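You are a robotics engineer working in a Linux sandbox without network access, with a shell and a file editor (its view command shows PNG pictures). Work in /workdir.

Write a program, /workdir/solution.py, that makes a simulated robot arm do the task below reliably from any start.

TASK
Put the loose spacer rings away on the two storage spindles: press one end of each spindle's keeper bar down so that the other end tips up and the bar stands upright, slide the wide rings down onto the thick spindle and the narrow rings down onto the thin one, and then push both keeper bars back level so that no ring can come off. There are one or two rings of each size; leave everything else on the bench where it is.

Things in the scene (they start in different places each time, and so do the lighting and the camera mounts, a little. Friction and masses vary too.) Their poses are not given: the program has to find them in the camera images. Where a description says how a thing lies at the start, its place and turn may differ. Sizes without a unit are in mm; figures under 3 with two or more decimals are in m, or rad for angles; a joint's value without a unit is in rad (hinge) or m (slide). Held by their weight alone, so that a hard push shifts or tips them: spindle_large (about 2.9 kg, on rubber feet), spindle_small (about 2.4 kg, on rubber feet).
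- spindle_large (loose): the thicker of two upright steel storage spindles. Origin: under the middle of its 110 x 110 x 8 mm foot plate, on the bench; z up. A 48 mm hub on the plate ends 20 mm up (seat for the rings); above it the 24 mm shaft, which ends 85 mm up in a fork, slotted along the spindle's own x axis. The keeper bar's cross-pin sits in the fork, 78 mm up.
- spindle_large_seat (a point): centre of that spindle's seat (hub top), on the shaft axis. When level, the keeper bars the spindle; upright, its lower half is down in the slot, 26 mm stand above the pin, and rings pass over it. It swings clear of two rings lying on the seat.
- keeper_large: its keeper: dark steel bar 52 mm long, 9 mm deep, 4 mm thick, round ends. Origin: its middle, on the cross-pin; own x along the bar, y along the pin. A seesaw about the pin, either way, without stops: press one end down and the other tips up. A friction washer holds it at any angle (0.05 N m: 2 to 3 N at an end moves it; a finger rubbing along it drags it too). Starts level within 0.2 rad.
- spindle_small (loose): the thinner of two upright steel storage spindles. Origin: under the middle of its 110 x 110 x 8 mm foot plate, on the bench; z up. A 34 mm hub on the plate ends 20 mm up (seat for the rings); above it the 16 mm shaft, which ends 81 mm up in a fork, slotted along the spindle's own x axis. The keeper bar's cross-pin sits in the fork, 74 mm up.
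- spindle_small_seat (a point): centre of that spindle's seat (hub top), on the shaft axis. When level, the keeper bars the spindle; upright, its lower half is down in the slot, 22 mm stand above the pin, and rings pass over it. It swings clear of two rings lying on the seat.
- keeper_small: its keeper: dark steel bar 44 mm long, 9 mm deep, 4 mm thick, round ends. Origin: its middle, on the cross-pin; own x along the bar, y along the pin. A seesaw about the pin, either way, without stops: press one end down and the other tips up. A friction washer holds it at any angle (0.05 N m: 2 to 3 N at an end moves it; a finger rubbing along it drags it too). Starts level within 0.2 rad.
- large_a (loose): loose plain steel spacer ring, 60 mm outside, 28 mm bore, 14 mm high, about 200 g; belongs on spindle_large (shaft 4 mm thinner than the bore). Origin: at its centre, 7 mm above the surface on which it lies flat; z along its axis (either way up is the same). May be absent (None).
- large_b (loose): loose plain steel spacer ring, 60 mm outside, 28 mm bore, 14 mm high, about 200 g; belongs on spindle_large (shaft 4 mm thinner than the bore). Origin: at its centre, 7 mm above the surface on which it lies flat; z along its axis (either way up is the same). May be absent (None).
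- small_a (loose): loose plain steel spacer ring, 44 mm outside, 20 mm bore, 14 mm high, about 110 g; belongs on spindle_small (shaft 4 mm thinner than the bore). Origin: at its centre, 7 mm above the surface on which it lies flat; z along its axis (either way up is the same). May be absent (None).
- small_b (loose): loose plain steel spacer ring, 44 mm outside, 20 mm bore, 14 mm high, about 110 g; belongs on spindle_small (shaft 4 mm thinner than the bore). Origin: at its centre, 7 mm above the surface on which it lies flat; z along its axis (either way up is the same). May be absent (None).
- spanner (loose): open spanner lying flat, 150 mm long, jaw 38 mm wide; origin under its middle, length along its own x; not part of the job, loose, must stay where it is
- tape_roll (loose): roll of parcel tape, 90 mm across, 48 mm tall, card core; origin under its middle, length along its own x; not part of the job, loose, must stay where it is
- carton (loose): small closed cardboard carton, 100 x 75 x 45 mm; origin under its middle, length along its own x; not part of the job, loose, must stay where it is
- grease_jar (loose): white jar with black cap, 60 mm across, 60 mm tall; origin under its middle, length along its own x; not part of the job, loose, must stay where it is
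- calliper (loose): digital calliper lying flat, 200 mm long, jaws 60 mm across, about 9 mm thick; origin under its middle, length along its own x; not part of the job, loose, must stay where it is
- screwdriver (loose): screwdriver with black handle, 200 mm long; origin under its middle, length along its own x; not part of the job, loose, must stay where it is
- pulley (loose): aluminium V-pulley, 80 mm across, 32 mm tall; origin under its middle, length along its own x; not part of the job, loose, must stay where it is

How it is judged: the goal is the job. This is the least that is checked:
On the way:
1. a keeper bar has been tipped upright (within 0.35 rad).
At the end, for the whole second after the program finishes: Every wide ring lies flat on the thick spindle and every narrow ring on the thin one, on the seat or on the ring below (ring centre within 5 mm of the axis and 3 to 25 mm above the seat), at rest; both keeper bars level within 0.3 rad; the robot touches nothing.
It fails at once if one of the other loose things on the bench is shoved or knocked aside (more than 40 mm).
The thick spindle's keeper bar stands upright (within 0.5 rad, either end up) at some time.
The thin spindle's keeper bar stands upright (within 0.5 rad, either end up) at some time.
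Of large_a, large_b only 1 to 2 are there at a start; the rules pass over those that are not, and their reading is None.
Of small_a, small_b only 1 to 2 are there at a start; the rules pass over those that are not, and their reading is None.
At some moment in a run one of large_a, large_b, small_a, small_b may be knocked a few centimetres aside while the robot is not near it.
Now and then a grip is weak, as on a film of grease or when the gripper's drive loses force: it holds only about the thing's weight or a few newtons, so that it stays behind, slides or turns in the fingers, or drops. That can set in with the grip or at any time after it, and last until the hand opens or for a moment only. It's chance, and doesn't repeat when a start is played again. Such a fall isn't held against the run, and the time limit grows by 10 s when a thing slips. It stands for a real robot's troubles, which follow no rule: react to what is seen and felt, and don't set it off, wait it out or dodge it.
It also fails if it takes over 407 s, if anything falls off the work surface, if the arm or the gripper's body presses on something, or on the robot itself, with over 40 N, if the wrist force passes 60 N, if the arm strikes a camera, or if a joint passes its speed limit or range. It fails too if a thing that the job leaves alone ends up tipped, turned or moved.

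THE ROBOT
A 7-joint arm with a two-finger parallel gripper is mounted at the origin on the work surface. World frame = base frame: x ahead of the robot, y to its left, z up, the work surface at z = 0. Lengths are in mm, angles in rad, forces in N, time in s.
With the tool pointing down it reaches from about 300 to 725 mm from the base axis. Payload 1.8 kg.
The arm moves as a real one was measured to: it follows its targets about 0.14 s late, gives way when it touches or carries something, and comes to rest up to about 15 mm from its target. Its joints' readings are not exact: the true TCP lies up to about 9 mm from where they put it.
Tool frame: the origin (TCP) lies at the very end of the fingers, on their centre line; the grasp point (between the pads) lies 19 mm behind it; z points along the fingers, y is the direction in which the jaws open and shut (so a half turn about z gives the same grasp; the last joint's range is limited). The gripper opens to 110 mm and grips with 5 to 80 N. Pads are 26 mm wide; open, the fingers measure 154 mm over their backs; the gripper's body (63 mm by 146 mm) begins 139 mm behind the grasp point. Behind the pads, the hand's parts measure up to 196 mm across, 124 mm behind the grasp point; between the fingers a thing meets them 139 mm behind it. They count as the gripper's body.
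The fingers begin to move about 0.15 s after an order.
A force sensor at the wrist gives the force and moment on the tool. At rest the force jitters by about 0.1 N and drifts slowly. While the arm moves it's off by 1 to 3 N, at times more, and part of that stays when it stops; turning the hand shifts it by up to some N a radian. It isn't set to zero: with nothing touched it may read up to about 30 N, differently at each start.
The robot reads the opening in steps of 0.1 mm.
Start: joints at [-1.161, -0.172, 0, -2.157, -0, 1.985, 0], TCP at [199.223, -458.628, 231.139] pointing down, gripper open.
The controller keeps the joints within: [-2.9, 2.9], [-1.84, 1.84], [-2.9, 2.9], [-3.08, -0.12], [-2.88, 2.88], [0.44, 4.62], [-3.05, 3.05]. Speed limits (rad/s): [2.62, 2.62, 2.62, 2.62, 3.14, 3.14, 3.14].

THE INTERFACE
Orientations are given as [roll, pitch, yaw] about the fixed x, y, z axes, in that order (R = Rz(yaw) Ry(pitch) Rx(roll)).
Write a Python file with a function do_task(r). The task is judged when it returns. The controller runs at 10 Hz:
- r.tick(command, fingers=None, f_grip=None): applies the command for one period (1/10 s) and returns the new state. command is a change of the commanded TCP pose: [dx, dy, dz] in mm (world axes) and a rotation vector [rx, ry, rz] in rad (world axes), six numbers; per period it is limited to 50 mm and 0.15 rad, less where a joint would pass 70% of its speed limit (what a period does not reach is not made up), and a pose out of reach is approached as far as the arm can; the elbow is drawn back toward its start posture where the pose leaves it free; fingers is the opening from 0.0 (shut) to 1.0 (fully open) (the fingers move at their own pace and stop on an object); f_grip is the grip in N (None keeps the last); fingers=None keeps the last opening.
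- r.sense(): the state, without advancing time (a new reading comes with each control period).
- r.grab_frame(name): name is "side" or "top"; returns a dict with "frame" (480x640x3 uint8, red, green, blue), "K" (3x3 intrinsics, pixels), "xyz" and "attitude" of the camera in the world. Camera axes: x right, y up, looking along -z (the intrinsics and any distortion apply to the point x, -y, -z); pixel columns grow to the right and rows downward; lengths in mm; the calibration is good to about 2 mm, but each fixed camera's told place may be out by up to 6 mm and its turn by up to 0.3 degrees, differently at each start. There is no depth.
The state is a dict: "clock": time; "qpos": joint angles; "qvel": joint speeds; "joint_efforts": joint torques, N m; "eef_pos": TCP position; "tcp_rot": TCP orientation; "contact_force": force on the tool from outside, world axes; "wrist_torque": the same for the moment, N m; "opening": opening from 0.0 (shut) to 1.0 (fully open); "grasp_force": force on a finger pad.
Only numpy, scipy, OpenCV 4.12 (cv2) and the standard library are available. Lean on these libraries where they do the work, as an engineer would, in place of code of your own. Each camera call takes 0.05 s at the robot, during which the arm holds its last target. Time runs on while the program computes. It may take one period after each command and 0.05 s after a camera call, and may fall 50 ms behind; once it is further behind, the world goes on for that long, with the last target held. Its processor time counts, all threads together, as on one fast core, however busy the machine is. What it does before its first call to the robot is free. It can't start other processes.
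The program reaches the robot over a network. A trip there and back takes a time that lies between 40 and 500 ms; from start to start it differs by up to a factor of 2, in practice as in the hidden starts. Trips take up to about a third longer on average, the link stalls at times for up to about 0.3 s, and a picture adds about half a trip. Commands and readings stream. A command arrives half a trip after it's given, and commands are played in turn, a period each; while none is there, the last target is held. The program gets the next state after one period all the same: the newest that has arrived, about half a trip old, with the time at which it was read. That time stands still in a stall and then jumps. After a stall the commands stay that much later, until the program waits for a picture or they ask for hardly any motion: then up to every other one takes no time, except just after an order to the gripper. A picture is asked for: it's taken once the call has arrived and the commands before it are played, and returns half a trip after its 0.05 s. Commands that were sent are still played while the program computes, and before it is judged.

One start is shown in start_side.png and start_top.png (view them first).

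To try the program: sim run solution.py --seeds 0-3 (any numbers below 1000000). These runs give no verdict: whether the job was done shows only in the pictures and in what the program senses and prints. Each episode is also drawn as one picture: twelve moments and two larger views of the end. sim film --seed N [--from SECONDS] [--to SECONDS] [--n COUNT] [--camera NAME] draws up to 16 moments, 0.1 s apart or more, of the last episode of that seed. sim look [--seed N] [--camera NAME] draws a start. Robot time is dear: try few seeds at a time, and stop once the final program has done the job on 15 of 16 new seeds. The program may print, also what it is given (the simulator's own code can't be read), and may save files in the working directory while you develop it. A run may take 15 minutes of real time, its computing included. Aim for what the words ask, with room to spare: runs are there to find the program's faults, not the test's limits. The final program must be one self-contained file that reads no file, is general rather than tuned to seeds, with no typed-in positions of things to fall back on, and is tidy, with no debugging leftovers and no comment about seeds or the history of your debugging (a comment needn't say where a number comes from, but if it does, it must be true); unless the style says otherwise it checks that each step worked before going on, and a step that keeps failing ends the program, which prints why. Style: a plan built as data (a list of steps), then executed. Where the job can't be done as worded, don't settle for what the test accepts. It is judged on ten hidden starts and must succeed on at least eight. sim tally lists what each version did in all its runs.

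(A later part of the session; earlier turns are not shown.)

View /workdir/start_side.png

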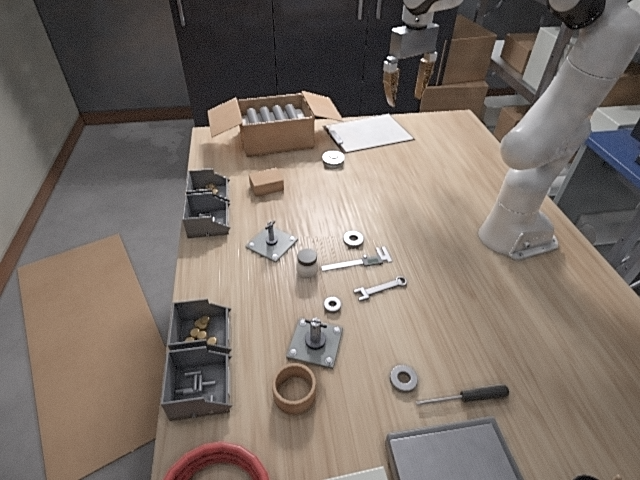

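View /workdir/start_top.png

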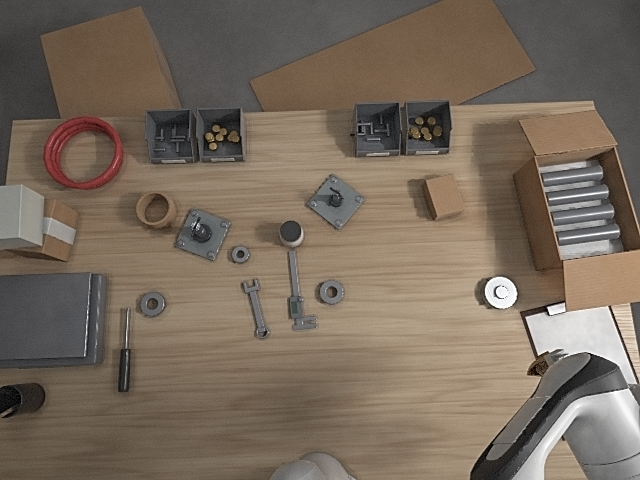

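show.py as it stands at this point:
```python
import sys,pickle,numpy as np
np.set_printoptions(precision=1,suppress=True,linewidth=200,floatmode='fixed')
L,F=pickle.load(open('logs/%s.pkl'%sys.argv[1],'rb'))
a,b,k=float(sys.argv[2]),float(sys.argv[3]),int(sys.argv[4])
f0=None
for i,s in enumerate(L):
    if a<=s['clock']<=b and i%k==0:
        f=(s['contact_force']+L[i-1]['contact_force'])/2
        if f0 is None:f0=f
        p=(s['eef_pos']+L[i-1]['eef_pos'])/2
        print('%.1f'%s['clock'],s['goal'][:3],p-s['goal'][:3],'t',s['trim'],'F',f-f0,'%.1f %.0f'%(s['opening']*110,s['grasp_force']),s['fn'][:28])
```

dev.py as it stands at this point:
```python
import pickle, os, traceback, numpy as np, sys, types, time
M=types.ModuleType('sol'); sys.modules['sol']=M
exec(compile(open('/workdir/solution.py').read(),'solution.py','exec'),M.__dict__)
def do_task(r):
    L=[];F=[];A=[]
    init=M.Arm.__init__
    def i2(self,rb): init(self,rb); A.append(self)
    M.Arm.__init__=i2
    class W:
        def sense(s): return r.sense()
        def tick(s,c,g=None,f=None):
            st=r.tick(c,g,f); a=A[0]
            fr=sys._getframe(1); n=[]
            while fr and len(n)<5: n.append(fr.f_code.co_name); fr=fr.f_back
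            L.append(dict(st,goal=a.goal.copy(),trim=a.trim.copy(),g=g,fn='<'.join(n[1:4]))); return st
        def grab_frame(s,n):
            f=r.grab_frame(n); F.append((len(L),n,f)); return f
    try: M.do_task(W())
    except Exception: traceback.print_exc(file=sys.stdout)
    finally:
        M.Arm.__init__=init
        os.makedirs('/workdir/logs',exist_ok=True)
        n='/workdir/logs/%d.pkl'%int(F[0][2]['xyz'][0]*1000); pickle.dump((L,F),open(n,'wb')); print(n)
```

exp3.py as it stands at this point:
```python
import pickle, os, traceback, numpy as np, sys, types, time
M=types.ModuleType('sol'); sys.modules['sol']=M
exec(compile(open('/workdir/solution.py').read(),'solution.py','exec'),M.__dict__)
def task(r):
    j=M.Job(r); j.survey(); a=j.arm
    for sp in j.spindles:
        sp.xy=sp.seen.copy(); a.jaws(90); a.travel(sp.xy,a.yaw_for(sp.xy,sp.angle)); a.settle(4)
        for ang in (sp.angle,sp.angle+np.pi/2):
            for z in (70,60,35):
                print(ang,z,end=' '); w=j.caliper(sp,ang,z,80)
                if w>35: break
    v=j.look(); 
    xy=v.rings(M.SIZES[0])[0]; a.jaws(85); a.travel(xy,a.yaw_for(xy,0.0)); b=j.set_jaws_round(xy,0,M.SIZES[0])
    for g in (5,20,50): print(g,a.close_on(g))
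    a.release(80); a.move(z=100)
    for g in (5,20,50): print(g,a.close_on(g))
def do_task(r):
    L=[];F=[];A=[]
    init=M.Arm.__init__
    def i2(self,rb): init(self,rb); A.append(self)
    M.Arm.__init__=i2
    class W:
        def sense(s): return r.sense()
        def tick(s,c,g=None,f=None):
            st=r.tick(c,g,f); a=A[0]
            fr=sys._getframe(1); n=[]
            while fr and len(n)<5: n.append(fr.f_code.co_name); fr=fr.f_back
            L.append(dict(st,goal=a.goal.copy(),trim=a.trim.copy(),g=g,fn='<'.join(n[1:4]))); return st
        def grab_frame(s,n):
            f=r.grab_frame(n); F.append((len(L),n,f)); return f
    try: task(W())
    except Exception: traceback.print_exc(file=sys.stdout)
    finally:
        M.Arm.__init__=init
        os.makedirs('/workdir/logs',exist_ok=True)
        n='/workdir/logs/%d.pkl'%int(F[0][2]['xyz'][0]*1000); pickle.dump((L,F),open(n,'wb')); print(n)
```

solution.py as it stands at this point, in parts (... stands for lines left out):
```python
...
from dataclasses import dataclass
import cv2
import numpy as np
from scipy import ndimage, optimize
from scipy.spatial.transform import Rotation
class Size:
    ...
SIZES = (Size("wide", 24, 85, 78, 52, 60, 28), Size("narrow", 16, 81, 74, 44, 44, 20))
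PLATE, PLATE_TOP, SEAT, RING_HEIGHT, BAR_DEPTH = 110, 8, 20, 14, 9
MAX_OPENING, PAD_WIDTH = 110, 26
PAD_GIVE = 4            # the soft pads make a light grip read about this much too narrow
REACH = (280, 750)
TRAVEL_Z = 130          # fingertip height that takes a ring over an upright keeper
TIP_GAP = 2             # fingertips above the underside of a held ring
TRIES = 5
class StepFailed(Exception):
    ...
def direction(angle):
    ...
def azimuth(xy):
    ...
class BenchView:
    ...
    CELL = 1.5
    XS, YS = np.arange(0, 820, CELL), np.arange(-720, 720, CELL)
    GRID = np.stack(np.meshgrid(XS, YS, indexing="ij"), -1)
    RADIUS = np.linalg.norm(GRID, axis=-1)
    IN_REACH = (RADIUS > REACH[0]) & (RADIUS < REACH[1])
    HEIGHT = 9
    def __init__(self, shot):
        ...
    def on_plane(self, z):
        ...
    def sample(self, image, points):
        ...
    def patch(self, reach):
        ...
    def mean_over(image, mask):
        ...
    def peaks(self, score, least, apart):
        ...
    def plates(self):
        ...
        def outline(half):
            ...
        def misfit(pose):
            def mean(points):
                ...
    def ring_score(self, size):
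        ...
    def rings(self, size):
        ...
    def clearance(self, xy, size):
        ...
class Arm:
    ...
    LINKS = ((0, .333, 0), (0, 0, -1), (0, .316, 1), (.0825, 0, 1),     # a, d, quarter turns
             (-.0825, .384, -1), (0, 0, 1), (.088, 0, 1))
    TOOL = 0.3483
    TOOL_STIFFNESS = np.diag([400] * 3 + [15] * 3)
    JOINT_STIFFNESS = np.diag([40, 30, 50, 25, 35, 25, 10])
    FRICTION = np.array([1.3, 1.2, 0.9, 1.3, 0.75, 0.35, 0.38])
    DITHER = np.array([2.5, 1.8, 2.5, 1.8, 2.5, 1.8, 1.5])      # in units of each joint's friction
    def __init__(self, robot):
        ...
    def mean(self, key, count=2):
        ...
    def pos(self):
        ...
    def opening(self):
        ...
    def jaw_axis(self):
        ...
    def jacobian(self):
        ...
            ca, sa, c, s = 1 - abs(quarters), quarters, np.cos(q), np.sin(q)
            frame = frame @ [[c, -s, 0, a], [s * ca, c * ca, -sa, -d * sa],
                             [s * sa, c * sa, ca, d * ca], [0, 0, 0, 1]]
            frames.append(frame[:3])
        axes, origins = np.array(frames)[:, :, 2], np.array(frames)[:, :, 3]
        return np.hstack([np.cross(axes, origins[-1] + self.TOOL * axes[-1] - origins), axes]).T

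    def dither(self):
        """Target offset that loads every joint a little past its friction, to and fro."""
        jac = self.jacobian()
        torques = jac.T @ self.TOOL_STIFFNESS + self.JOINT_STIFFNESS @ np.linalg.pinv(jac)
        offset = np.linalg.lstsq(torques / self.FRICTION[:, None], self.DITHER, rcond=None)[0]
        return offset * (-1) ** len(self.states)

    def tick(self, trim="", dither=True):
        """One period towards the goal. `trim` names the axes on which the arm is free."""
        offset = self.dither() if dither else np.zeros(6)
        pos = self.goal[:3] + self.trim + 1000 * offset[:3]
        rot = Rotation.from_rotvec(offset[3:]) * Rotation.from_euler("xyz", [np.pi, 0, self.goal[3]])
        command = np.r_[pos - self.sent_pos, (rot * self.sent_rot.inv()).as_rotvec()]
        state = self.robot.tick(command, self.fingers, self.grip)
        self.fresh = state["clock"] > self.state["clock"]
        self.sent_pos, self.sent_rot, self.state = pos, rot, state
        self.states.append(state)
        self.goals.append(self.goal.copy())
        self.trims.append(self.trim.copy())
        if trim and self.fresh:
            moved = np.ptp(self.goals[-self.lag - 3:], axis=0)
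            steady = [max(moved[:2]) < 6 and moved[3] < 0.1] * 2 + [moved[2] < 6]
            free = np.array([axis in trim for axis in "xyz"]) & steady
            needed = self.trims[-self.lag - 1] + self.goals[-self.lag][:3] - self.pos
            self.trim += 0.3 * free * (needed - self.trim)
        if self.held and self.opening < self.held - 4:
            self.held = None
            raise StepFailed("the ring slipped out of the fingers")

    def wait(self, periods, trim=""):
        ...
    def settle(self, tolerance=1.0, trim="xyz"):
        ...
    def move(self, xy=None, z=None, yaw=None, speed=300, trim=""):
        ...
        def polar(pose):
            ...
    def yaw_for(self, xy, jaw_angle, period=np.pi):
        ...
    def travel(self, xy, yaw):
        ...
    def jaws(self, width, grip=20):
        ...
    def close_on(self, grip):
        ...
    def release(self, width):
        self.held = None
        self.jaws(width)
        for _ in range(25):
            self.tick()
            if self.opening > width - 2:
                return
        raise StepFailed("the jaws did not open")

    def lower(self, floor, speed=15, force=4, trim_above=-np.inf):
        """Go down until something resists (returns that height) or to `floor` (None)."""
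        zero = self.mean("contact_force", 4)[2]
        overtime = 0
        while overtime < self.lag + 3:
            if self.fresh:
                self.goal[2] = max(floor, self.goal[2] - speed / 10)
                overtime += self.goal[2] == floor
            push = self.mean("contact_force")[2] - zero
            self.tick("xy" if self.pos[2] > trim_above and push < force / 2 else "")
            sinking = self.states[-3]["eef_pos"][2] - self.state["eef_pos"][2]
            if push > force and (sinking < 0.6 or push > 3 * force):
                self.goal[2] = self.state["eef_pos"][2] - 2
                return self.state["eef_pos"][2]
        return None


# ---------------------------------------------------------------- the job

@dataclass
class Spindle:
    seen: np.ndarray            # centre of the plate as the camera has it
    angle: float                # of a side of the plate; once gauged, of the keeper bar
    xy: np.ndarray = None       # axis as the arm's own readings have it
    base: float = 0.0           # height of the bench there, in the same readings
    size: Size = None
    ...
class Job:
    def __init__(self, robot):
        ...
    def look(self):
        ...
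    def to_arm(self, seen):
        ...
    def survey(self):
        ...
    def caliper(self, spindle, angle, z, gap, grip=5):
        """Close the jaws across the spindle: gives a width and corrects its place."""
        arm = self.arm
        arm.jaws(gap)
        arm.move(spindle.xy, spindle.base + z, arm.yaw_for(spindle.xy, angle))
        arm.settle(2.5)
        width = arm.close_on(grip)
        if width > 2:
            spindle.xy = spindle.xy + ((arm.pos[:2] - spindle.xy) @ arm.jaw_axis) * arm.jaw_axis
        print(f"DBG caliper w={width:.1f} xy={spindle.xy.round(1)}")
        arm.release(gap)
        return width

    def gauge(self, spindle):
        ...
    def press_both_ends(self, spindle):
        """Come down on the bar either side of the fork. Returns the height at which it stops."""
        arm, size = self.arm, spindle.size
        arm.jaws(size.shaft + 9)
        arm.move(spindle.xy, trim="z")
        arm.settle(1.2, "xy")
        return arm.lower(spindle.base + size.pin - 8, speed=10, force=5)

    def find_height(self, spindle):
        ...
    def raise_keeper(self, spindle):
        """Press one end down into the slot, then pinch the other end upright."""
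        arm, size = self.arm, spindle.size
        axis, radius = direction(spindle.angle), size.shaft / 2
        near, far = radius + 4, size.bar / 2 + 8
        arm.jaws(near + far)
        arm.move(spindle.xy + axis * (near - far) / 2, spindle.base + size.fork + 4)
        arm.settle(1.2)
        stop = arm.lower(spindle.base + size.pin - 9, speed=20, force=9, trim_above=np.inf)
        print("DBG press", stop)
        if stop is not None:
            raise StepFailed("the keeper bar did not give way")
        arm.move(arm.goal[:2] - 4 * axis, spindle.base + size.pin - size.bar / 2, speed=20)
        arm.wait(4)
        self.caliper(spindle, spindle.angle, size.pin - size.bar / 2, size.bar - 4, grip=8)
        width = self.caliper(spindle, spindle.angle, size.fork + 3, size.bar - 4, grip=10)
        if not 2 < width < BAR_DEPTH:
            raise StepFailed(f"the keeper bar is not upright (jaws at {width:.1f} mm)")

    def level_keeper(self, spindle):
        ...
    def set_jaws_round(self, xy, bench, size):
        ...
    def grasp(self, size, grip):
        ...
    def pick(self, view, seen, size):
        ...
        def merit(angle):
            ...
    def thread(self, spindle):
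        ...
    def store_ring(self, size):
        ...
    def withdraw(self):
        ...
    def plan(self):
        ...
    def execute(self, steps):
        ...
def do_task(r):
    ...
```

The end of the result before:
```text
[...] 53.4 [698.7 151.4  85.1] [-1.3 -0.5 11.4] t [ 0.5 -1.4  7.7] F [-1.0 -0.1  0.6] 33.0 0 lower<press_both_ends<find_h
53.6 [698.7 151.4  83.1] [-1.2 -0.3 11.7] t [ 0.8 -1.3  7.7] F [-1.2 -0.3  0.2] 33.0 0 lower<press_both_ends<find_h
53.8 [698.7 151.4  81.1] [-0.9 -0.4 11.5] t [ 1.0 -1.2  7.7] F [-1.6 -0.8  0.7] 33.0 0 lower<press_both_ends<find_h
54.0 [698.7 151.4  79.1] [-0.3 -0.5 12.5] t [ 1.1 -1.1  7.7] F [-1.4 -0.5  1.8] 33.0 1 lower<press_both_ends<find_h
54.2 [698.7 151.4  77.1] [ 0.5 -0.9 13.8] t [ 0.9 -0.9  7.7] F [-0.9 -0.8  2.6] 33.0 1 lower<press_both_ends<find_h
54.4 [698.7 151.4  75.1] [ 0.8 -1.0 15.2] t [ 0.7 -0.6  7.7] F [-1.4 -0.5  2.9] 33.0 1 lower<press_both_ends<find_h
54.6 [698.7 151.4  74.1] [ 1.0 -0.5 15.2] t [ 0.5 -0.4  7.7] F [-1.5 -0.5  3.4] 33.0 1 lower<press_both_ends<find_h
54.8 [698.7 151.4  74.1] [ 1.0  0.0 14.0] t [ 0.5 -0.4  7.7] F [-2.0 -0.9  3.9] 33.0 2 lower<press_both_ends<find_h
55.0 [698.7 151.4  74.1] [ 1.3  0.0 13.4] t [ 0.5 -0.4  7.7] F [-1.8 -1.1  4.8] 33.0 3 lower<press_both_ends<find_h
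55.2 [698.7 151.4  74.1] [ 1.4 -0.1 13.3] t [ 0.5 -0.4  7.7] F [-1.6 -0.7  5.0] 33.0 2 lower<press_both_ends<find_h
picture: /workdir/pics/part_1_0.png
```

```bash
cd /workdir; which gcc cc g++ clang; python3 - <<'E'
d=open('dev.py').read()
d=d.replace("def do_task(r):","""def task(r):
    j=M.Job(r); j.look(); a=j.arm
    np.set_printoptions(precision=1,suppress=True,linewidth=250,floatmode='fixed')
    a.travel(np.array([660.,0]),0); a.move(z=170); a.wait(25)
    for D in ([2.5,1.8,2.5,1.8,2.5,1.8,1.5],[2.5,2.2,2.5,2.6,2.5,4,1.5],[2.5,2.2,2.5,-2.6,2.5,-3,1.5],[2.5,2.2,2.5,2.6,2.5,-3,1.5],[2.5,2.2,2.5,-2.6,-2.5,3,1.5]):
        a.DITHER=np.array(D); a.wait(8); print(D,(a.dither()*1000))
        P=np.array([s['eef_pos'] for s in a.states[-6:]]);Fo=np.array([s['contact_force'] for s in a.states[-6:]])
        print('vib',np.abs(np.diff(P,axis=0)).mean(0)/2,np.abs(np.diff(Fo,axis=0)).mean(0)/2)
        for dx in ([4,4,0],[-4,-4,0],'down','up'):
            p0=a.pos; o=[]
            if not isinstance(dx,str): a.goal[:3]+=dx
            for i in range(16 if not isinstance(dx,str) else 24):
                if dx=='down' and i<16: a.goal[2]-=1.5
                if dx=='up' and i<6: a.goal[2]+=4
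                a.tick(); o.append(a.pos-p0)
            o=np.array(o)[3::2].T; print('  ',dx,o[0],o[1],o[2])
def do_task(r):""").replace("M.do_task(W())","task(W())")
open('exp4.py','w').write(d)
E
sim run exp4.py --seeds 0-0
```

```text
seed 0: ran (51.2 s)
  peaks (forces smoothed over 0.04 s; joint_speed as a share of its limit): {'wrist_N': 2.65, 'joint_speed': 0.23}
  printed:
    [2.5, 1.8, 2.5, 1.8, 2.5, 1.8, 1.5] [-10.6 -10.0   4.6 -14.0  -9.6  22.4]
    vib [0.2 0.5 0.1] [0.5 0.8 0.1]
       [4, 4, 0] [-0.1  1.0  2.2  2.6  3.0  3.3  3.5] [0.2 2.8 4.7 4.2 3.9 4.1 4.0] [0.0 0.3 0.4 0.3 0.2 0.2 0.2]
       [-4, -4, 0] [ 0.1 -1.2 -2.1 -2.6 -3.0 -3.3 -3.6] [ 0.0 -2.6 -4.1 -4.0 -3.8 -3.8 -3.7] [-0.1 -0.3 -0.3 -0.2 -0.1 -0.0  0.0]
       down [-0.2 -0.8 -1.4 -1.8 -1.8 -1.9 -1.9 -2.0 -2.0 -2.0 -1.8] [-0.0  0.1  0.1  0.2  0.3  0.2  0.5  0.3  0.3  0.5  0.4] [  0.1  -1.0  -3.3  -6.3  -9.2 -12.3 -15.0 -18.3 -21.1 -23.0 -23.6]
       up [0.7 2.1 3.0 3.2 3.3 3.0 2.5 2.3 2.1 2.0 2.0] [-0.1 -0.1 -0.1 -0.2 -0.1 -0.1 -0.1 -0.1 -0.1 -0.1 -0.2] [-0.1  2.8  9.2 17.9 22.5 23.4 23.4 23.4 23.5 23.5 23.5]
    [2.5, 2.2, 2.5, 2.6, 2.5, 4, 1.5] [-16.0 -10.0   6.6 -10.7  -5.3  22.0]
    vib [0.5 0.3 0.1] [0.5 0.6 0.2]
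       [4, 4, 0] [0.1 1.8 3.1 3.6 4.0 4.3 4.3] [0.2 1.9 3.3 3.9 4.1 4.3 4.3] [-0.1  0.1  0.1 -0.1 -0.1 -0.1 -0.2]
       [-4, -4, 0] [-0.3 -1.5 -3.3 -4.0 -4.3 -4.6 -4.7] [-0.2 -1.5 -3.0 -3.4 -3.5 -3.4 -3.5] [ 0.1 -0.2 -0.1  0.0  0.1 -0.0  0.1]
       down [-0.2 -0.7 -1.3 -1.4 -1.5 -1.5 -1.6 -1.5 -1.5 -1.5 -1.2] [ 0.1 -0.1  0.1  0.1  0.2  0.2  0.2  0.3  0.3  0.2  0.3] [ -0.1  -0.8  -3.7  -6.5  -9.7 -12.8 -15.6 -18.7 -21.6 -23.6 -23.9]
       up [0.6 2.0 3.2 3.2 3.6 3.0 2.3 2.8 0.1 0.2 0.7] [-0.0 -0.0 -0.0 -0.1  0.0 -0.1 -0.2  0.1 -1.3 -0.8 -0.3] [ 0.1  2.8  9.8 18.1 23.2 24.0 23.8 23.7 24.5 24.9 24.1]
    [2.5, 2.2, 2.5, -2.6, 2.5, -3, 1.5] [  6.3 -10.0   8.2 -10.1 -10.3  21.8]
    vib [0.5 0.2 0.2] [0.7 0.5 0.3]
       [4, 4, 0] [-1.1 -0.3 -0.1  0.8  1.2  1.4  1.5] [0.2 0.6 3.6 3.8 3.5 3.4 3.3] [-1.2 -0.3 -0.2  0.6  0.9  1.0  1.1]
       [-4, -4, 0] [ 0.1 -0.2 -1.3 -1.6 -2.1 -2.2 -2.6] [-0.1 -0.8 -2.5 -3.5 -3.6 -3.7 -3.4] [-0.1 -0.4 -1.5 -1.8 -2.2 -2.3 -2.6]
       down [-0.2 -0.2 -0.9 -1.9 -2.6 -3.0 -2.9 -3.3 -2.9 -3.9 -4.2] [ 0.2  0.1 -0.2 -0.4 -0.3 -0.2 -0.5 -0.4 -1.5 -0.6 -0.3] [ -0.0   0.1  -0.6  -2.1  -4.3  -6.8  -7.3 -11.6 -13.1 -16.8 -18.8]
       up [0.0 0.2 1.7 2.9 4.9 5.8 5.9 5.8 5.7 5.6 5.6] [0.1 0.2 0.0 0.4 0.2 0.1 0.2 0.2 0.2 0.2 0.2] [-1.6 -1.8 -0.2  2.8 11.3 16.8 18.1 18.7 19.0 19.1 19.3]
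    [2.5, 2.2, 2.5, 2.6, 2.5, -3, 1.5] [ -9.7 -10.0   2.5 -10.0 -35.0  22.1]
    vib [0.5 0.3 0.6] [0.5 0.4 0.4]
       [4, 4, 0] [0.9 1.3 2.9 3.9 4.4 4.5 5.1] [-1.2 -1.6 -0.9 -0.6 -0.7 -1.0 -1.4] [4.0 4.3 4.9 5.5 5.9 6.3 6.8]
       [-4, -4, 0] [0.8 1.2 0.7 0.7 1.0 1.4 1.6] [-1.0 -1.6 -3.2 -4.5 -5.4 -6.1 -6.7] [0.9 1.4 1.7 2.1 2.6 3.0 3.4]
       down [0.8 1.3 1.7 2.0 2.3 3.1 4.1 4.6 5.5 6.1 6.9] [-1.1 -1.5 -2.2 -2.4 -2.8 -3.1 -3.4 -3.7 -4.0 -4.2 -4.6] [  0.9   1.4   0.9  -0.7  -3.3  -5.6  -7.8 -10.0 -12.2 -14.2 -15.5]
       up [1.7 1.9 2.7 3.5 3.0 2.6 2.5 2.2 2.7 2.7 3.2] [-1.1 -1.6 -2.4 -3.6 -4.7 -5.8 -6.5 -7.1 -7.7 -8.2 -8.9] [ 0.7  1.0  4.4 11.8 18.8 24.1 25.0 25.1 25.6 26.0 26.5]
    [2.5, 2.2, 2.5, -2.6, -2.5, 3, 1.5] [ 0.0 -8.4 11.6 49.8 14.0  0.0]
    vib [0.8 0.7 0.7] [0.5 1.0 0.8]
       [4, 4, 0] [-0.1 -0.3  0.1  0.7  0.8  0.5  1.0] [0.3 0.4 3.0 4.7 4.5 5.0 4.2] [-3.6 -3.5 -2.5 -1.8 -1.8 -2.1 -1.9]
       [-4, -4, 0] [-0.0  0.1 -0.6 -1.3 -1.4 -1.9 -2.0] [ 0.5 -0.1 -2.6 -4.0 -4.4 -3.8 -3.9] [-0.3 -0.1 -0.9 -1.7 -1.5 -1.4 -1.3]
       down [-0.0 -0.2 -0.4 -0.9 -1.5 -2.1 -2.2 -2.7 -2.8 -3.1 -2.9] [-0.4 -0.3 -0.3 -0.3 -0.0  0.4  0.0  0.2  0.1  0.1 -0.2] [  0.3   0.3  -0.4  -2.3  -5.4  -8.4 -11.1 -14.2 -16.9 -19.8 -21.4]
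       up [0.2 0.1 0.7 1.7 1.9 2.6 2.3 2.0 1.8 2.0 1.8] [ 0.3  0.5  0.3 -0.3  0.3 -0.1  0.2  0.2  0.3 -0.1  0.1] [-0.8 -0.9  1.7  7.7 15.0 20.7 22.0 22.1 22.2 22.4 22.3]
    /workdir/logs/308390.pkl
seed 0 drawn, picture: /workdir/pics/film_19_0.png
1 run
which: no gcc in (/usr/local/sbin:/usr/local/bin:/usr/sbin:/usr/bin:/sbin:/bin)
which: no cc in (/usr/local/sbin:/usr/local/bin:/usr/sbin:/usr/bin:/sbin:/bin)
which: no g++ in (/usr/local/sbin:/usr/local/bin:/usr/sbin:/usr/bin:/sbin:/bin)
which: no clang in (/usr/local/sbin:/usr/local/bin:/usr/sbin:/usr/bin:/sbin:/bin)
```

```bash
cd /workdir; cat > ed.py <<'E'
s=open('/workdir/solution.py').read()
def R(a,b):
    global s
    assert s.count(a)==1,(s.count(a),a)
    s=s.replace(a,b)
def B(a,b,new):
    "replace from the start of a up to the start of b"
    global s
    assert s.count(a)==1,(s.count(a),a)
    i=s.index(a); j=s.index(b,i); s=s[:i]+new+s[j:]
def W(): open('/workdir/solution.py','w').write(s); compile(s,'s','exec')
E
python3 - <<'E'
from ed import *
R("[2.5, 1.8, 2.5, 1.8, 2.5, 1.8, 1.5]","[2.5, 2.2, 2.5, 2.6, 2.5, 4.0, 1.5]")
B("    def dither(self):","        if self.held and",'''    def dither(self, jacobian, inverse):
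        """Target offset that loads every joint past its friction, to and fro."""
        torques = jacobian.T @ self.TOOL_STIFFNESS + self.JOINT_STIFFNESS @ inverse
        offset = np.linalg.lstsq(torques / self.FRICTION[:, None], self.DITHER, rcond=None)[0]
        offset *= min(1, 0.06 / np.abs(inverse @ offset).max())
        return offset * (-1) ** len(self.states)

    def tick(self, trim="", dither=True):
        """One period towards the goal. `trim` names the axes on which the arm is free."""
        jacobian = self.jacobian()
        inverse = np.linalg.pinv(jacobian)
        offset = self.dither(jacobian, inverse) if dither else np.zeros(6)
        pos = self.goal[:3] + self.trim + 1000 * offset[:3]
        rot = Rotation.from_rotvec(offset[3:]) * Rotation.from_euler("xyz", [np.pi, 0, self.goal[3]])
        shift, turn = pos - self.sent_pos, (rot * self.sent_rot.inv()).as_rotvec()
        # Stay within the controller's limits, since it would drop what exceeds them.
        excess = max(1, np.linalg.norm(shift) / 49, np.linalg.norm(turn) / 0.145,
                     np.abs(inverse @ np.r_[shift / 1000, turn]).max() / 0.16)
        state = self.robot.tick(np.r_[shift, turn] / excess, self.fingers, self.grip)
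        self.sent_pos = self.sent_pos + shift / excess
        self.sent_rot = Rotation.from_rotvec(turn / excess) * self.sent_rot
        self.fresh = state["clock"] > self.state["clock"]
        self.state = state
        self.states.append(state)
        self.goals.append(self.goal.copy())
        self.trims.append(self.trim.copy())
        if trim and self.fresh:
            moved = np.ptp(self.goals[-self.lag - 4:], axis=0)
            steady = [max(moved[:2]) < 3 and moved[3] < 0.05] * 2 + [moved[2] < 3]
            free = np.array([axis in trim for axis in "xyz"]) & steady
            trimmed = np.mean(self.trims[-self.lag - 4:-self.lag + 1], axis=0)
            self.trim += 0.3 * free * (trimmed + self.goal[:3] - self.pos - self.trim)
''')
R("        self.jaws(width)\n        for _ in range(25)","        self.jaws(width, self.grip)\n        for _ in range(25)")
B("    def lower(self","\n\n# ---------------------------------------------------------------- the job",'''    def lower(self, floor, speed=15, force=3.5, trim_above=-np.inf):
        """Go down until something resists (returns that height) or to `floor` (None)."""
        zero = self.mean("contact_force", 4)[2]
        for _ in range(150):
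            if self.fresh:
                self.goal[2] = max(self.goal[2] - speed / 10, floor - 2 * force - 4)
            push = self.mean("contact_force")[2] - zero
            self.tick("xy" if self.pos[2] > trim_above and push < 1.5 else "")
            height = self.pos[2]
            sinking = self.mean("eef_pos", 4)[2] - height
            if push > force and (sinking < 0.025 * speed or push > force + 6):
                self.goal[2] = height - 1
                return height
            if height < floor:
                self.goal[2] = floor
                return None
        raise StepFailed("the arm neither went down nor met anything")
''')
R("        arm.settle(2.5)\n        width = arm.close_on(grip)","        arm.settle(3.5)\n        width = arm.close_on(grip)")
R("speed=10, force=5)","speed=14, force=5)")
R("arm.lower(spindle.base + size.pin - 9, speed=20, force=9, trim_above=np.inf)","arm.lower(spindle.base + size.pin - 6, speed=20, force=8,\n                         trim_above=spindle.base + size.pin + 5)")
R("arm.lower(spindle.base + size.pin - 8,","arm.lower(spindle.base + size.pin - 7,")
W()
E
sim run dev.py --seeds 0-0
```

```text
seed 0: ran (86.07 s, 1.61 s of it while the program computed)
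  peaks (forces smoothed over 0.04 s; joint_speed as a share of its limit): {'wrist_N': 14.37, 'joint_speed': 0.61}
  printed:
      0.0 s  survey the bench: done  lag 8
    DBG caliper w=10.4 xy=[692.6 -45.9]
    DBG caliper w=40.2 xy=[694.7 -44.2]
     12.6 s  gauge spindle 1: done  lag 5
    DBG stop 82.63145383135299
     16.9 s  find the height of spindle 1: done  lag 5
    DBG press None
    DBG caliper w=12.5 xy=[694.7 -44.2]
    DBG caliper w=6.4 xy=[693.7 -45. ]
     28.7 s  raise keeper 1: done  lag 5
    DBG caliper w=47.7 xy=[701.1 151.3]
    DBG caliper w=16.3 xy=[698.6 151.1]
     41.0 s  gauge spindle 2: done  lag 5
    DBG stop 87.13403587966069
     48.6 s  find the height of spindle 2: done  lag 5
    DBG press None
    DBG caliper w=20.4 xy=[698.5 151.5]
    DBG caliper w=6.6 xy=[698.6 150.1]
     61.8 s  raise keeper 2: done  lag 5
    DBG bench 3.821282640335549 4.452976056803407
    DBG grasp 54.7 [486.1 162.    6.2] goal [4.833e+02 1.612e+02 5.800e+00 3.000e-01]
    DBG grasp 52.9 [485.9 161.6   5.6] goal [485.8 161.9   5.8   1.8]
    DBG off-centre 0.35 z 1.7702505088293288 cam err [ 2.7 -0.1]
    store a wide ring: the ring slipped out of the fingers
    /workdir/logs/308390.pkl
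seed 0 drawn, picture: /workdir/pics/film_20_0.png
1 run
```

```bash
cd /workdir; python3 show.py 308390 61 90 3; sim film --seed 0 --from 80 --to 86 --n 6 --camera side
```

View /workdir/pics/film_20_0.png

```text
61.0 [698.6 150.1  92.6] [-1.2  0.1  0.7] t [-5.3  0.2  4.8] F [0.0 0.0 0.0] 6.6 10 release<caliper<raise_keeper
61.3 [698.6 150.1  92.6] [-1.3  0.0  0.7] t [-5.3  0.2  4.8] F [ 0.8  1.3 -0.7] 6.6 10 release<caliper<raise_keeper
61.6 [698.6 150.1  92.6] [-1.3  0.1  0.7] t [-5.3  0.2  4.8] F [ 0.5  1.0 -0.5] 23.6 0 release<caliper<raise_keeper
61.9 [698.6 150.1  98.1] [-2.0 -0.0 -5.1] t [-5.3  0.2  4.8] F [-0.2  1.0 -0.6] 47.9 0 move<travel<look
62.2 [698.6 150.1 130.0] [ -2.3  -0.3 -37.0] t [-5.3  0.2  4.8] F [ 0.6  0.9 -0.4] 48.0 0 move<travel<look
62.5 [698.6 146.7 130.0] [ -2.1   3.2 -35.2] t [-5.3  0.2  4.8] F [ 0.2  1.2 -1.4] 48.0 0 move<travel<look
62.8 [696.4  97.1 130.0] [  0.6  52.7 -10.8] t [-5.3  0.2  4.8] F [ 0.9  1.0 -0.7] 48.0 0 move<travel<look
63.1 [680.9  -2.5 130.0] [ 17.4 152.1   1.7] t [-5.3  0.2  4.8] F [-0.4  1.5 -0.8] 48.0 0 move<travel<look
63.4 [ 636.4 -130.9  130.0] [ 63.8 243.8  -1.5] t [-5.3  0.2  4.8] F [-0.7  2.3 -1.4] 48.0 0 move<travel<look
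63.7 [ 556.4 -258.4  130.0] [137.5 279.8  -3.0] t [-5.3  0.2  4.8] F [ 1.8  1.4 -2.0] 48.0 0 move<travel<look
64.0 [ 451.3 -358.7  130.0] [205.8 246.0  -1.6] t [-5.3  0.2  4.8] F [-1.1  2.4 -0.4] 48.0 0 move<travel<look
64.3 [ 344.2 -420.2  130.0] [243.8 183.8  -1.0] t [-5.3  0.2  4.8] F [-0.8  0.3  0.1] 48.0 0 move<travel<look
64.6 [ 258.4 -448.5  130.0] [233.0 108.9  -0.8] t [-5.3  0.2  4.8] F [0.4 0.3 0.2] 48.0 0 move<travel<look
64.9 [ 208.8 -457.4  130.0] [161.1  36.7  -0.7] t [-5.3  0.2  4.8] F [ 1.0  0.7 -0.1] 48.0 0 move<travel<look
65.2 [ 199.2 -458.5  130.0] [74.3  5.7 -0.1] t [-5.3  0.2  4.8] F [-0.3  0.6 -1.2] 48.0 0 look<store_ring<execute
66.6 [ 210.8 -453.5  130.0] [-12.1  -5.7   0.1] t [-5.3  0.2  4.8] F [ 1.1  1.3 -0.6] 48.0 0 move<travel<pick
66.8 [ 267.4 -423.6  130.0] [-67.0 -34.9   0.2] t [-5.3  0.2  4.8] F [ 0.4  1.5 -1.2] 68.6 0 move<travel<pick
67.1 [ 353.6 -356.8  130.0] [-128.7  -90.1    0.7] t [-5.3  0.2  4.8] F [ 0.7  0.8 -1.1] 77.9 0 move<travel<pick
67.5 [ 438.5 -248.7  130.0] [-140.3 -153.5    1.7] t [-5.3  0.2  4.8] F [ 0.3 -0.2 -0.8] 77.9 0 move<travel<pick
67.7 [ 493.0 -113.9  130.0] [-110.7 -210.4    2.3] t [-5.3  0.2  4.8] F [ 0.9 -0.9 -0.5] 77.9 0 move<travel<pick
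68.1 [507.4  16.5 130.0] [ -43.0 -206.4    2.3] t [-5.3  0.2  4.8] F [ 0.8 -0.9 -0.3] 77.9 0 move<travel<pick
68.4 [496.2 112.8 130.0] [   2.9 -166.7    1.8] t [-5.3  0.2  4.8] F [-1.4  0.2 -1.8] 77.9 0 move<travel<pick
68.7 [484.2 158.6 130.0] [ 14.2 -96.7   1.2] t [-5.3  0.2  4.8] F [ 1.1  0.5 -0.6] 77.9 0 move<travel<pick
69.0 [483.2 161.6  95.6] [  0.2 -24.6  35.2] t [-5.3  0.2  4.8] F [-0.7  2.9 -1.0] 77.9 0 move<set_jaws_round<pick
69.2 [483.2 161.6  30.5] [-5.6 -1.3 99.1] t [-5.3  0.2  4.8] F [-0.6  1.4  0.4] 77.9 0 move<set_jaws_round<pick
69.6 [483.2 161.6  30.5] [-3.7 -1.0 46.1] t [-5.3  0.2  4.8] F [ 0.4  0.8 -0.5] 77.9 0 settle<set_jaws_round<pick
69.8 [483.2 161.6  30.5] [-10.0  -3.8  -1.0] t [-0.4  2.0  4.8] F [ 0.2  0.4 -2.0] 77.9 0 settle<set_jaws_round<pick
70.1 [483.2 161.6  30.5] [-4.1  0.1  0.9] t [1.5 2.1 5.0] F [ 0.6  1.4 -1.1] 77.9 0 settle<set_jaws_round<pick
70.5 [483.2 161.6  30.5] [1.3 1.2 2.5] t [-0.5  0.8  3.7] F [-0.8  1.0 -0.8] 77.9 0 settle<set_jaws_round<pick
70.8 [483.2 161.6  30.5] [2.9 0.9 1.5] t [-1.5  0.8  3.0] F [-0.6  0.8 -0.8] 77.9 0 settle<set_jaws_round<pick
71.1 [483.2 161.6  30.5] [ 1.3 -0.1 -0.0] t [-1.6  1.0  3.4] F [ 0.1  0.7 -0.9] 77.9 0 settle<set_jaws_round<pick
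71.3 [483.2 161.6  28.7] [ 0.5 -0.1  1.3] t [-1.7  1.1  3.6] F [-1.0  0.7 -0.8] 77.9 0 lower<set_jaws_round<pick
71.7 [483.2 161.6  23.3] [ 0.6 -0.0  6.9] t [-1.9  1.0  3.6] F [-0.8  0.4 -0.5] 77.9 0 lower<set_jaws_round<pick
72.0 [483.2 161.6  17.9] [-0.8 -0.6 10.3] t [-1.9  1.2  3.6] F [ 0.1  0.5 -0.8] 77.9 0 lower<set_jaws_round<pick
72.2 [483.2 161.6  12.5] [-2.1 -1.1 11.5] t [-0.9  1.6  3.6] F [ 0.2  0.5 -0.5] 77.9 0 lower<set_jaws_round<pick
72.6 [483.2 161.6   7.1] [-2.2 -0.8 11.5] t [-0.1  1.9  3.6] F [ 0.3  1.1 -0.7] 77.9 0 lower<set_jaws_round<pick
72.9 [483.2 161.6   1.7] [-1.5 -0.4 12.1] t [0.3 2.0 3.6] F [-0.2  0.9 -1.1] 77.9 0 lower<set_jaws_round<pick
73.2 [483.2 161.6  -3.7] [-1.0 -0.3 12.0] t [0.6 2.1 3.6] F [ 0.2  1.0 -0.9] 77.9 0 lower<set_jaws_round<pick
73.4 [483.2 161.6  -9.1] [-0.8 -0.6 12.9] t [0.8 2.1 3.6] F [-2.5 -1.5  5.5] 77.9 6 lower<set_jaws_round<pick
73.8 [483.2 161.6   5.8] [-0.0 -1.3 -2.2] t [0.9 2.3 3.6] F [-2.8  0.5  7.0] 78.1 3 wait<set_jaws_round<pick
74.1 [483.2 161.6   5.8] [ 0.1 -1.5 -2.0] t [0.9 2.3 3.6] F [-2.7  1.0  4.5] 77.9 2 close_on<grasp<pick
74.3 [483.2 161.6   5.8] [2.6 0.3 0.3] t [0.9 2.3 3.6] F [ 0.6  0.8 -0.8] 77.9 0 close_on<grasp<pick
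74.7 [483.3 161.4   5.8] [3.0 0.9 0.3] t [0.9 2.3 3.6] F [-0.7  1.2  0.4] 56.7 25 close_on<grasp<pick
75.0 [483.3 161.1   5.8] [2.6 0.6 0.3] t [0.9 2.3 3.6] F [-0.2  0.7 -1.0] 54.7 25 close_on<grasp<pick
75.2 [483.3 161.2   5.8] [2.8 0.7 0.3] t [0.9 2.3 3.6] F [-0.6  0.8 -0.6] 54.7 25 release<pick<store_ring
75.5 [483.3 161.2   5.8] [3.0 0.4 0.3] t [0.9 2.3 3.6] F [-0.0  1.0 -1.0] 54.7 25 release<pick<store_ring
75.9 [483.3 161.2   5.8] [3.3 0.6 0.5] t [0.9 2.3 3.6] F [-0.5  0.8 -0.5] 79.7 0 release<pick<store_ring
76.1 [483.5 161.2   5.9] [3.1 0.9 0.1] t [0.9 2.3 3.6] F [-0.7  0.6 -0.7] 80.0 0 move<pick<store_ring
76.5 [483.9 161.4   6.3] [ 3.0  2.7 -0.9] t [0.9 2.3 3.6] F [-0.3  0.8 -0.9] 80.0 0 move<pick<store_ring
76.7 [484.6 161.5   6.7] [ 2.3  2.6 -1.4] t [0.9 2.3 3.6] F [-0.3  0.4 -0.5] 80.0 0 move<pick<store_ring
77.1 [485.3 161.7   7.2] [ 0.9  4.6 -1.9] t [0.9 2.3 3.6] F [-0.3  1.1 -1.3] 80.0 0 move<pick<store_ring
77.3 [485.8 161.9   7.6] [ 0.0  5.8 -2.1] t [0.9 2.3 3.6] F [-0.5  0.3  0.4] 80.0 0 move<pick<store_ring
77.6 [486.1 162.0   7.8] [-0.0  5.6 -2.1] t [0.9 2.3 3.6] F [-0.6 -0.7 -0.8] 80.0 0 move<pick<store_ring
77.9 [486.1 162.0   5.8] [-0.0  5.9  0.1] t [0.9 2.3 3.6] F [ 0.3 -0.9 -0.8] 80.0 0 settle<pick<store_ring
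78.3 [486.1 162.0   5.8] [ 0.8  7.0 -0.0] t [0.9 2.3 3.6] F [ 0.8  0.1 -1.1] 80.0 0 settle<pick<store_ring
78.5 [486.1 162.0   5.8] [2.3 5.4 0.2] t [-0.1 -1.0  3.5] F [ 0.2 -1.4 -0.4] 80.0 0 settle<pick<store_ring
78.9 [486.1 162.0   5.8] [2.9 2.9 0.0] t [-1.2 -1.8  3.5] F [-0.1 -0.4 -0.8] 80.0 0 settle<pick<store_ring
79.1 [486.1 162.0   5.8] [ 2.8  0.7 -0.3] t [-1.8 -1.6  3.6] F [ 1.2  0.5 -0.8] 80.0 0 settle<pick<store_ring
79.5 [486.1 162.0   5.8] [ 3.7 -0.2 -1.4] t [-3.1 -1.4  4.2] F [-0.3 -1.7  1.1] 80.0 0 settle<pick<store_ring
79.7 [486.1 162.0   5.8] [ 2.1 -2.1 -0.3] t [-4.1 -0.5  4.2] F [ 0.2 -1.3 -0.6] 80.0 0 settle<pick<store_ring
80.0 [486.1 162.0   5.8] [ 0.3 -2.0 -0.1] t [-3.8  0.2  4.2] F [ 0.3 -1.1 -0.8] 80.0 0 settle<pick<store_ring
80.3 [486.1 162.0   5.8] [-1.0 -1.6  0.3] t [-3.5  0.6  4.1] F [-0.1 -1.1 -0.5] 80.0 0 settle<pick<store_ring
80.7 [486.1 162.0   5.8] [-1.4 -0.9  0.6] t [-3.0  0.8  3.9] F [ 1.3 -0.4 -1.0] 80.0 0 settle<pick<store_ring
81.0 [486.1 162.0   5.8] [-1.2 -0.5  0.7] t [-2.6  1.0  3.6] F [ 0.3 -0.5 -0.9] 80.0 0 settle<pick<store_ring
81.3 [486.1 162.0   5.8] [-0.9 -0.5  0.7] t [-2.3  1.2  3.4] F [ 1.0 -0.4 -0.7] 80.0 0 settle<pick<store_ring
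81.5 [486.1 162.0   5.8] [-0.6 -0.5  0.5] t [-2.1  1.3  3.2] F [ 1.1 -0.7 -0.7] 80.0 0 settle<pick<store_ring
81.9 [486.1 162.0   5.8] [-0.4 -0.3  0.3] t [-2.0  1.4  3.1] F [ 1.2 -0.4 -0.6] 80.0 0 close_on<grasp<pick
82.1 [486.1 162.0   5.8] [-0.2 -0.3  0.1] t [-2.0  1.4  3.1] F [ 0.3 -1.2 -1.1] 80.0 0 close_on<grasp<pick
82.5 [486.0 162.0   5.8] [-0.1 -0.1 -0.2] t [-2.0  1.4  3.1] F [ 0.5 -0.7 -1.3] 53.0 50 close_on<grasp<pick
82.7 [485.8 161.9   5.8] [ 0.1 -0.4 -0.2] t [-2.0  1.4  3.1] F [ 0.8 -0.8 -0.6] 53.0 50 close_on<grasp<pick
83.0 [485.8 161.9  36.9] [  0.1  -0.4 -31.3] t [-2.0  1.4  3.1] F [ 0.7 -0.9 -0.4] 52.9 50 move<travel<thread
83.3 [485.8 161.9 121.7] [   0.3    0.1 -116.0] t [-2.0  1.4  3.1] F [ 0.9 -0.7 -2.8] 52.9 50 move<travel<thread
83.7 [485.8 161.9 130.0] [  -1.2   -0.0 -105.1] t [-2.0  1.4  3.1] F [ 0.4 -1.5 -5.0] 52.9 50 wait<travel<thread
84.0 [550.9 163.1 130.0] [-61.6  -1.3 -28.0] t [-2.0  1.4  3.1] F [ 1.5 -0.6 -0.8] 52.9 50 move<travel<thread
84.2 [667.2 154.6 130.0] [-179.9    6.3    4.2] t [-2.0  1.4  3.1] F [-0.2  0.1 -2.5] 54.9 22 move<travel<thread
picture: /workdir/pics/part_2_0.png
```

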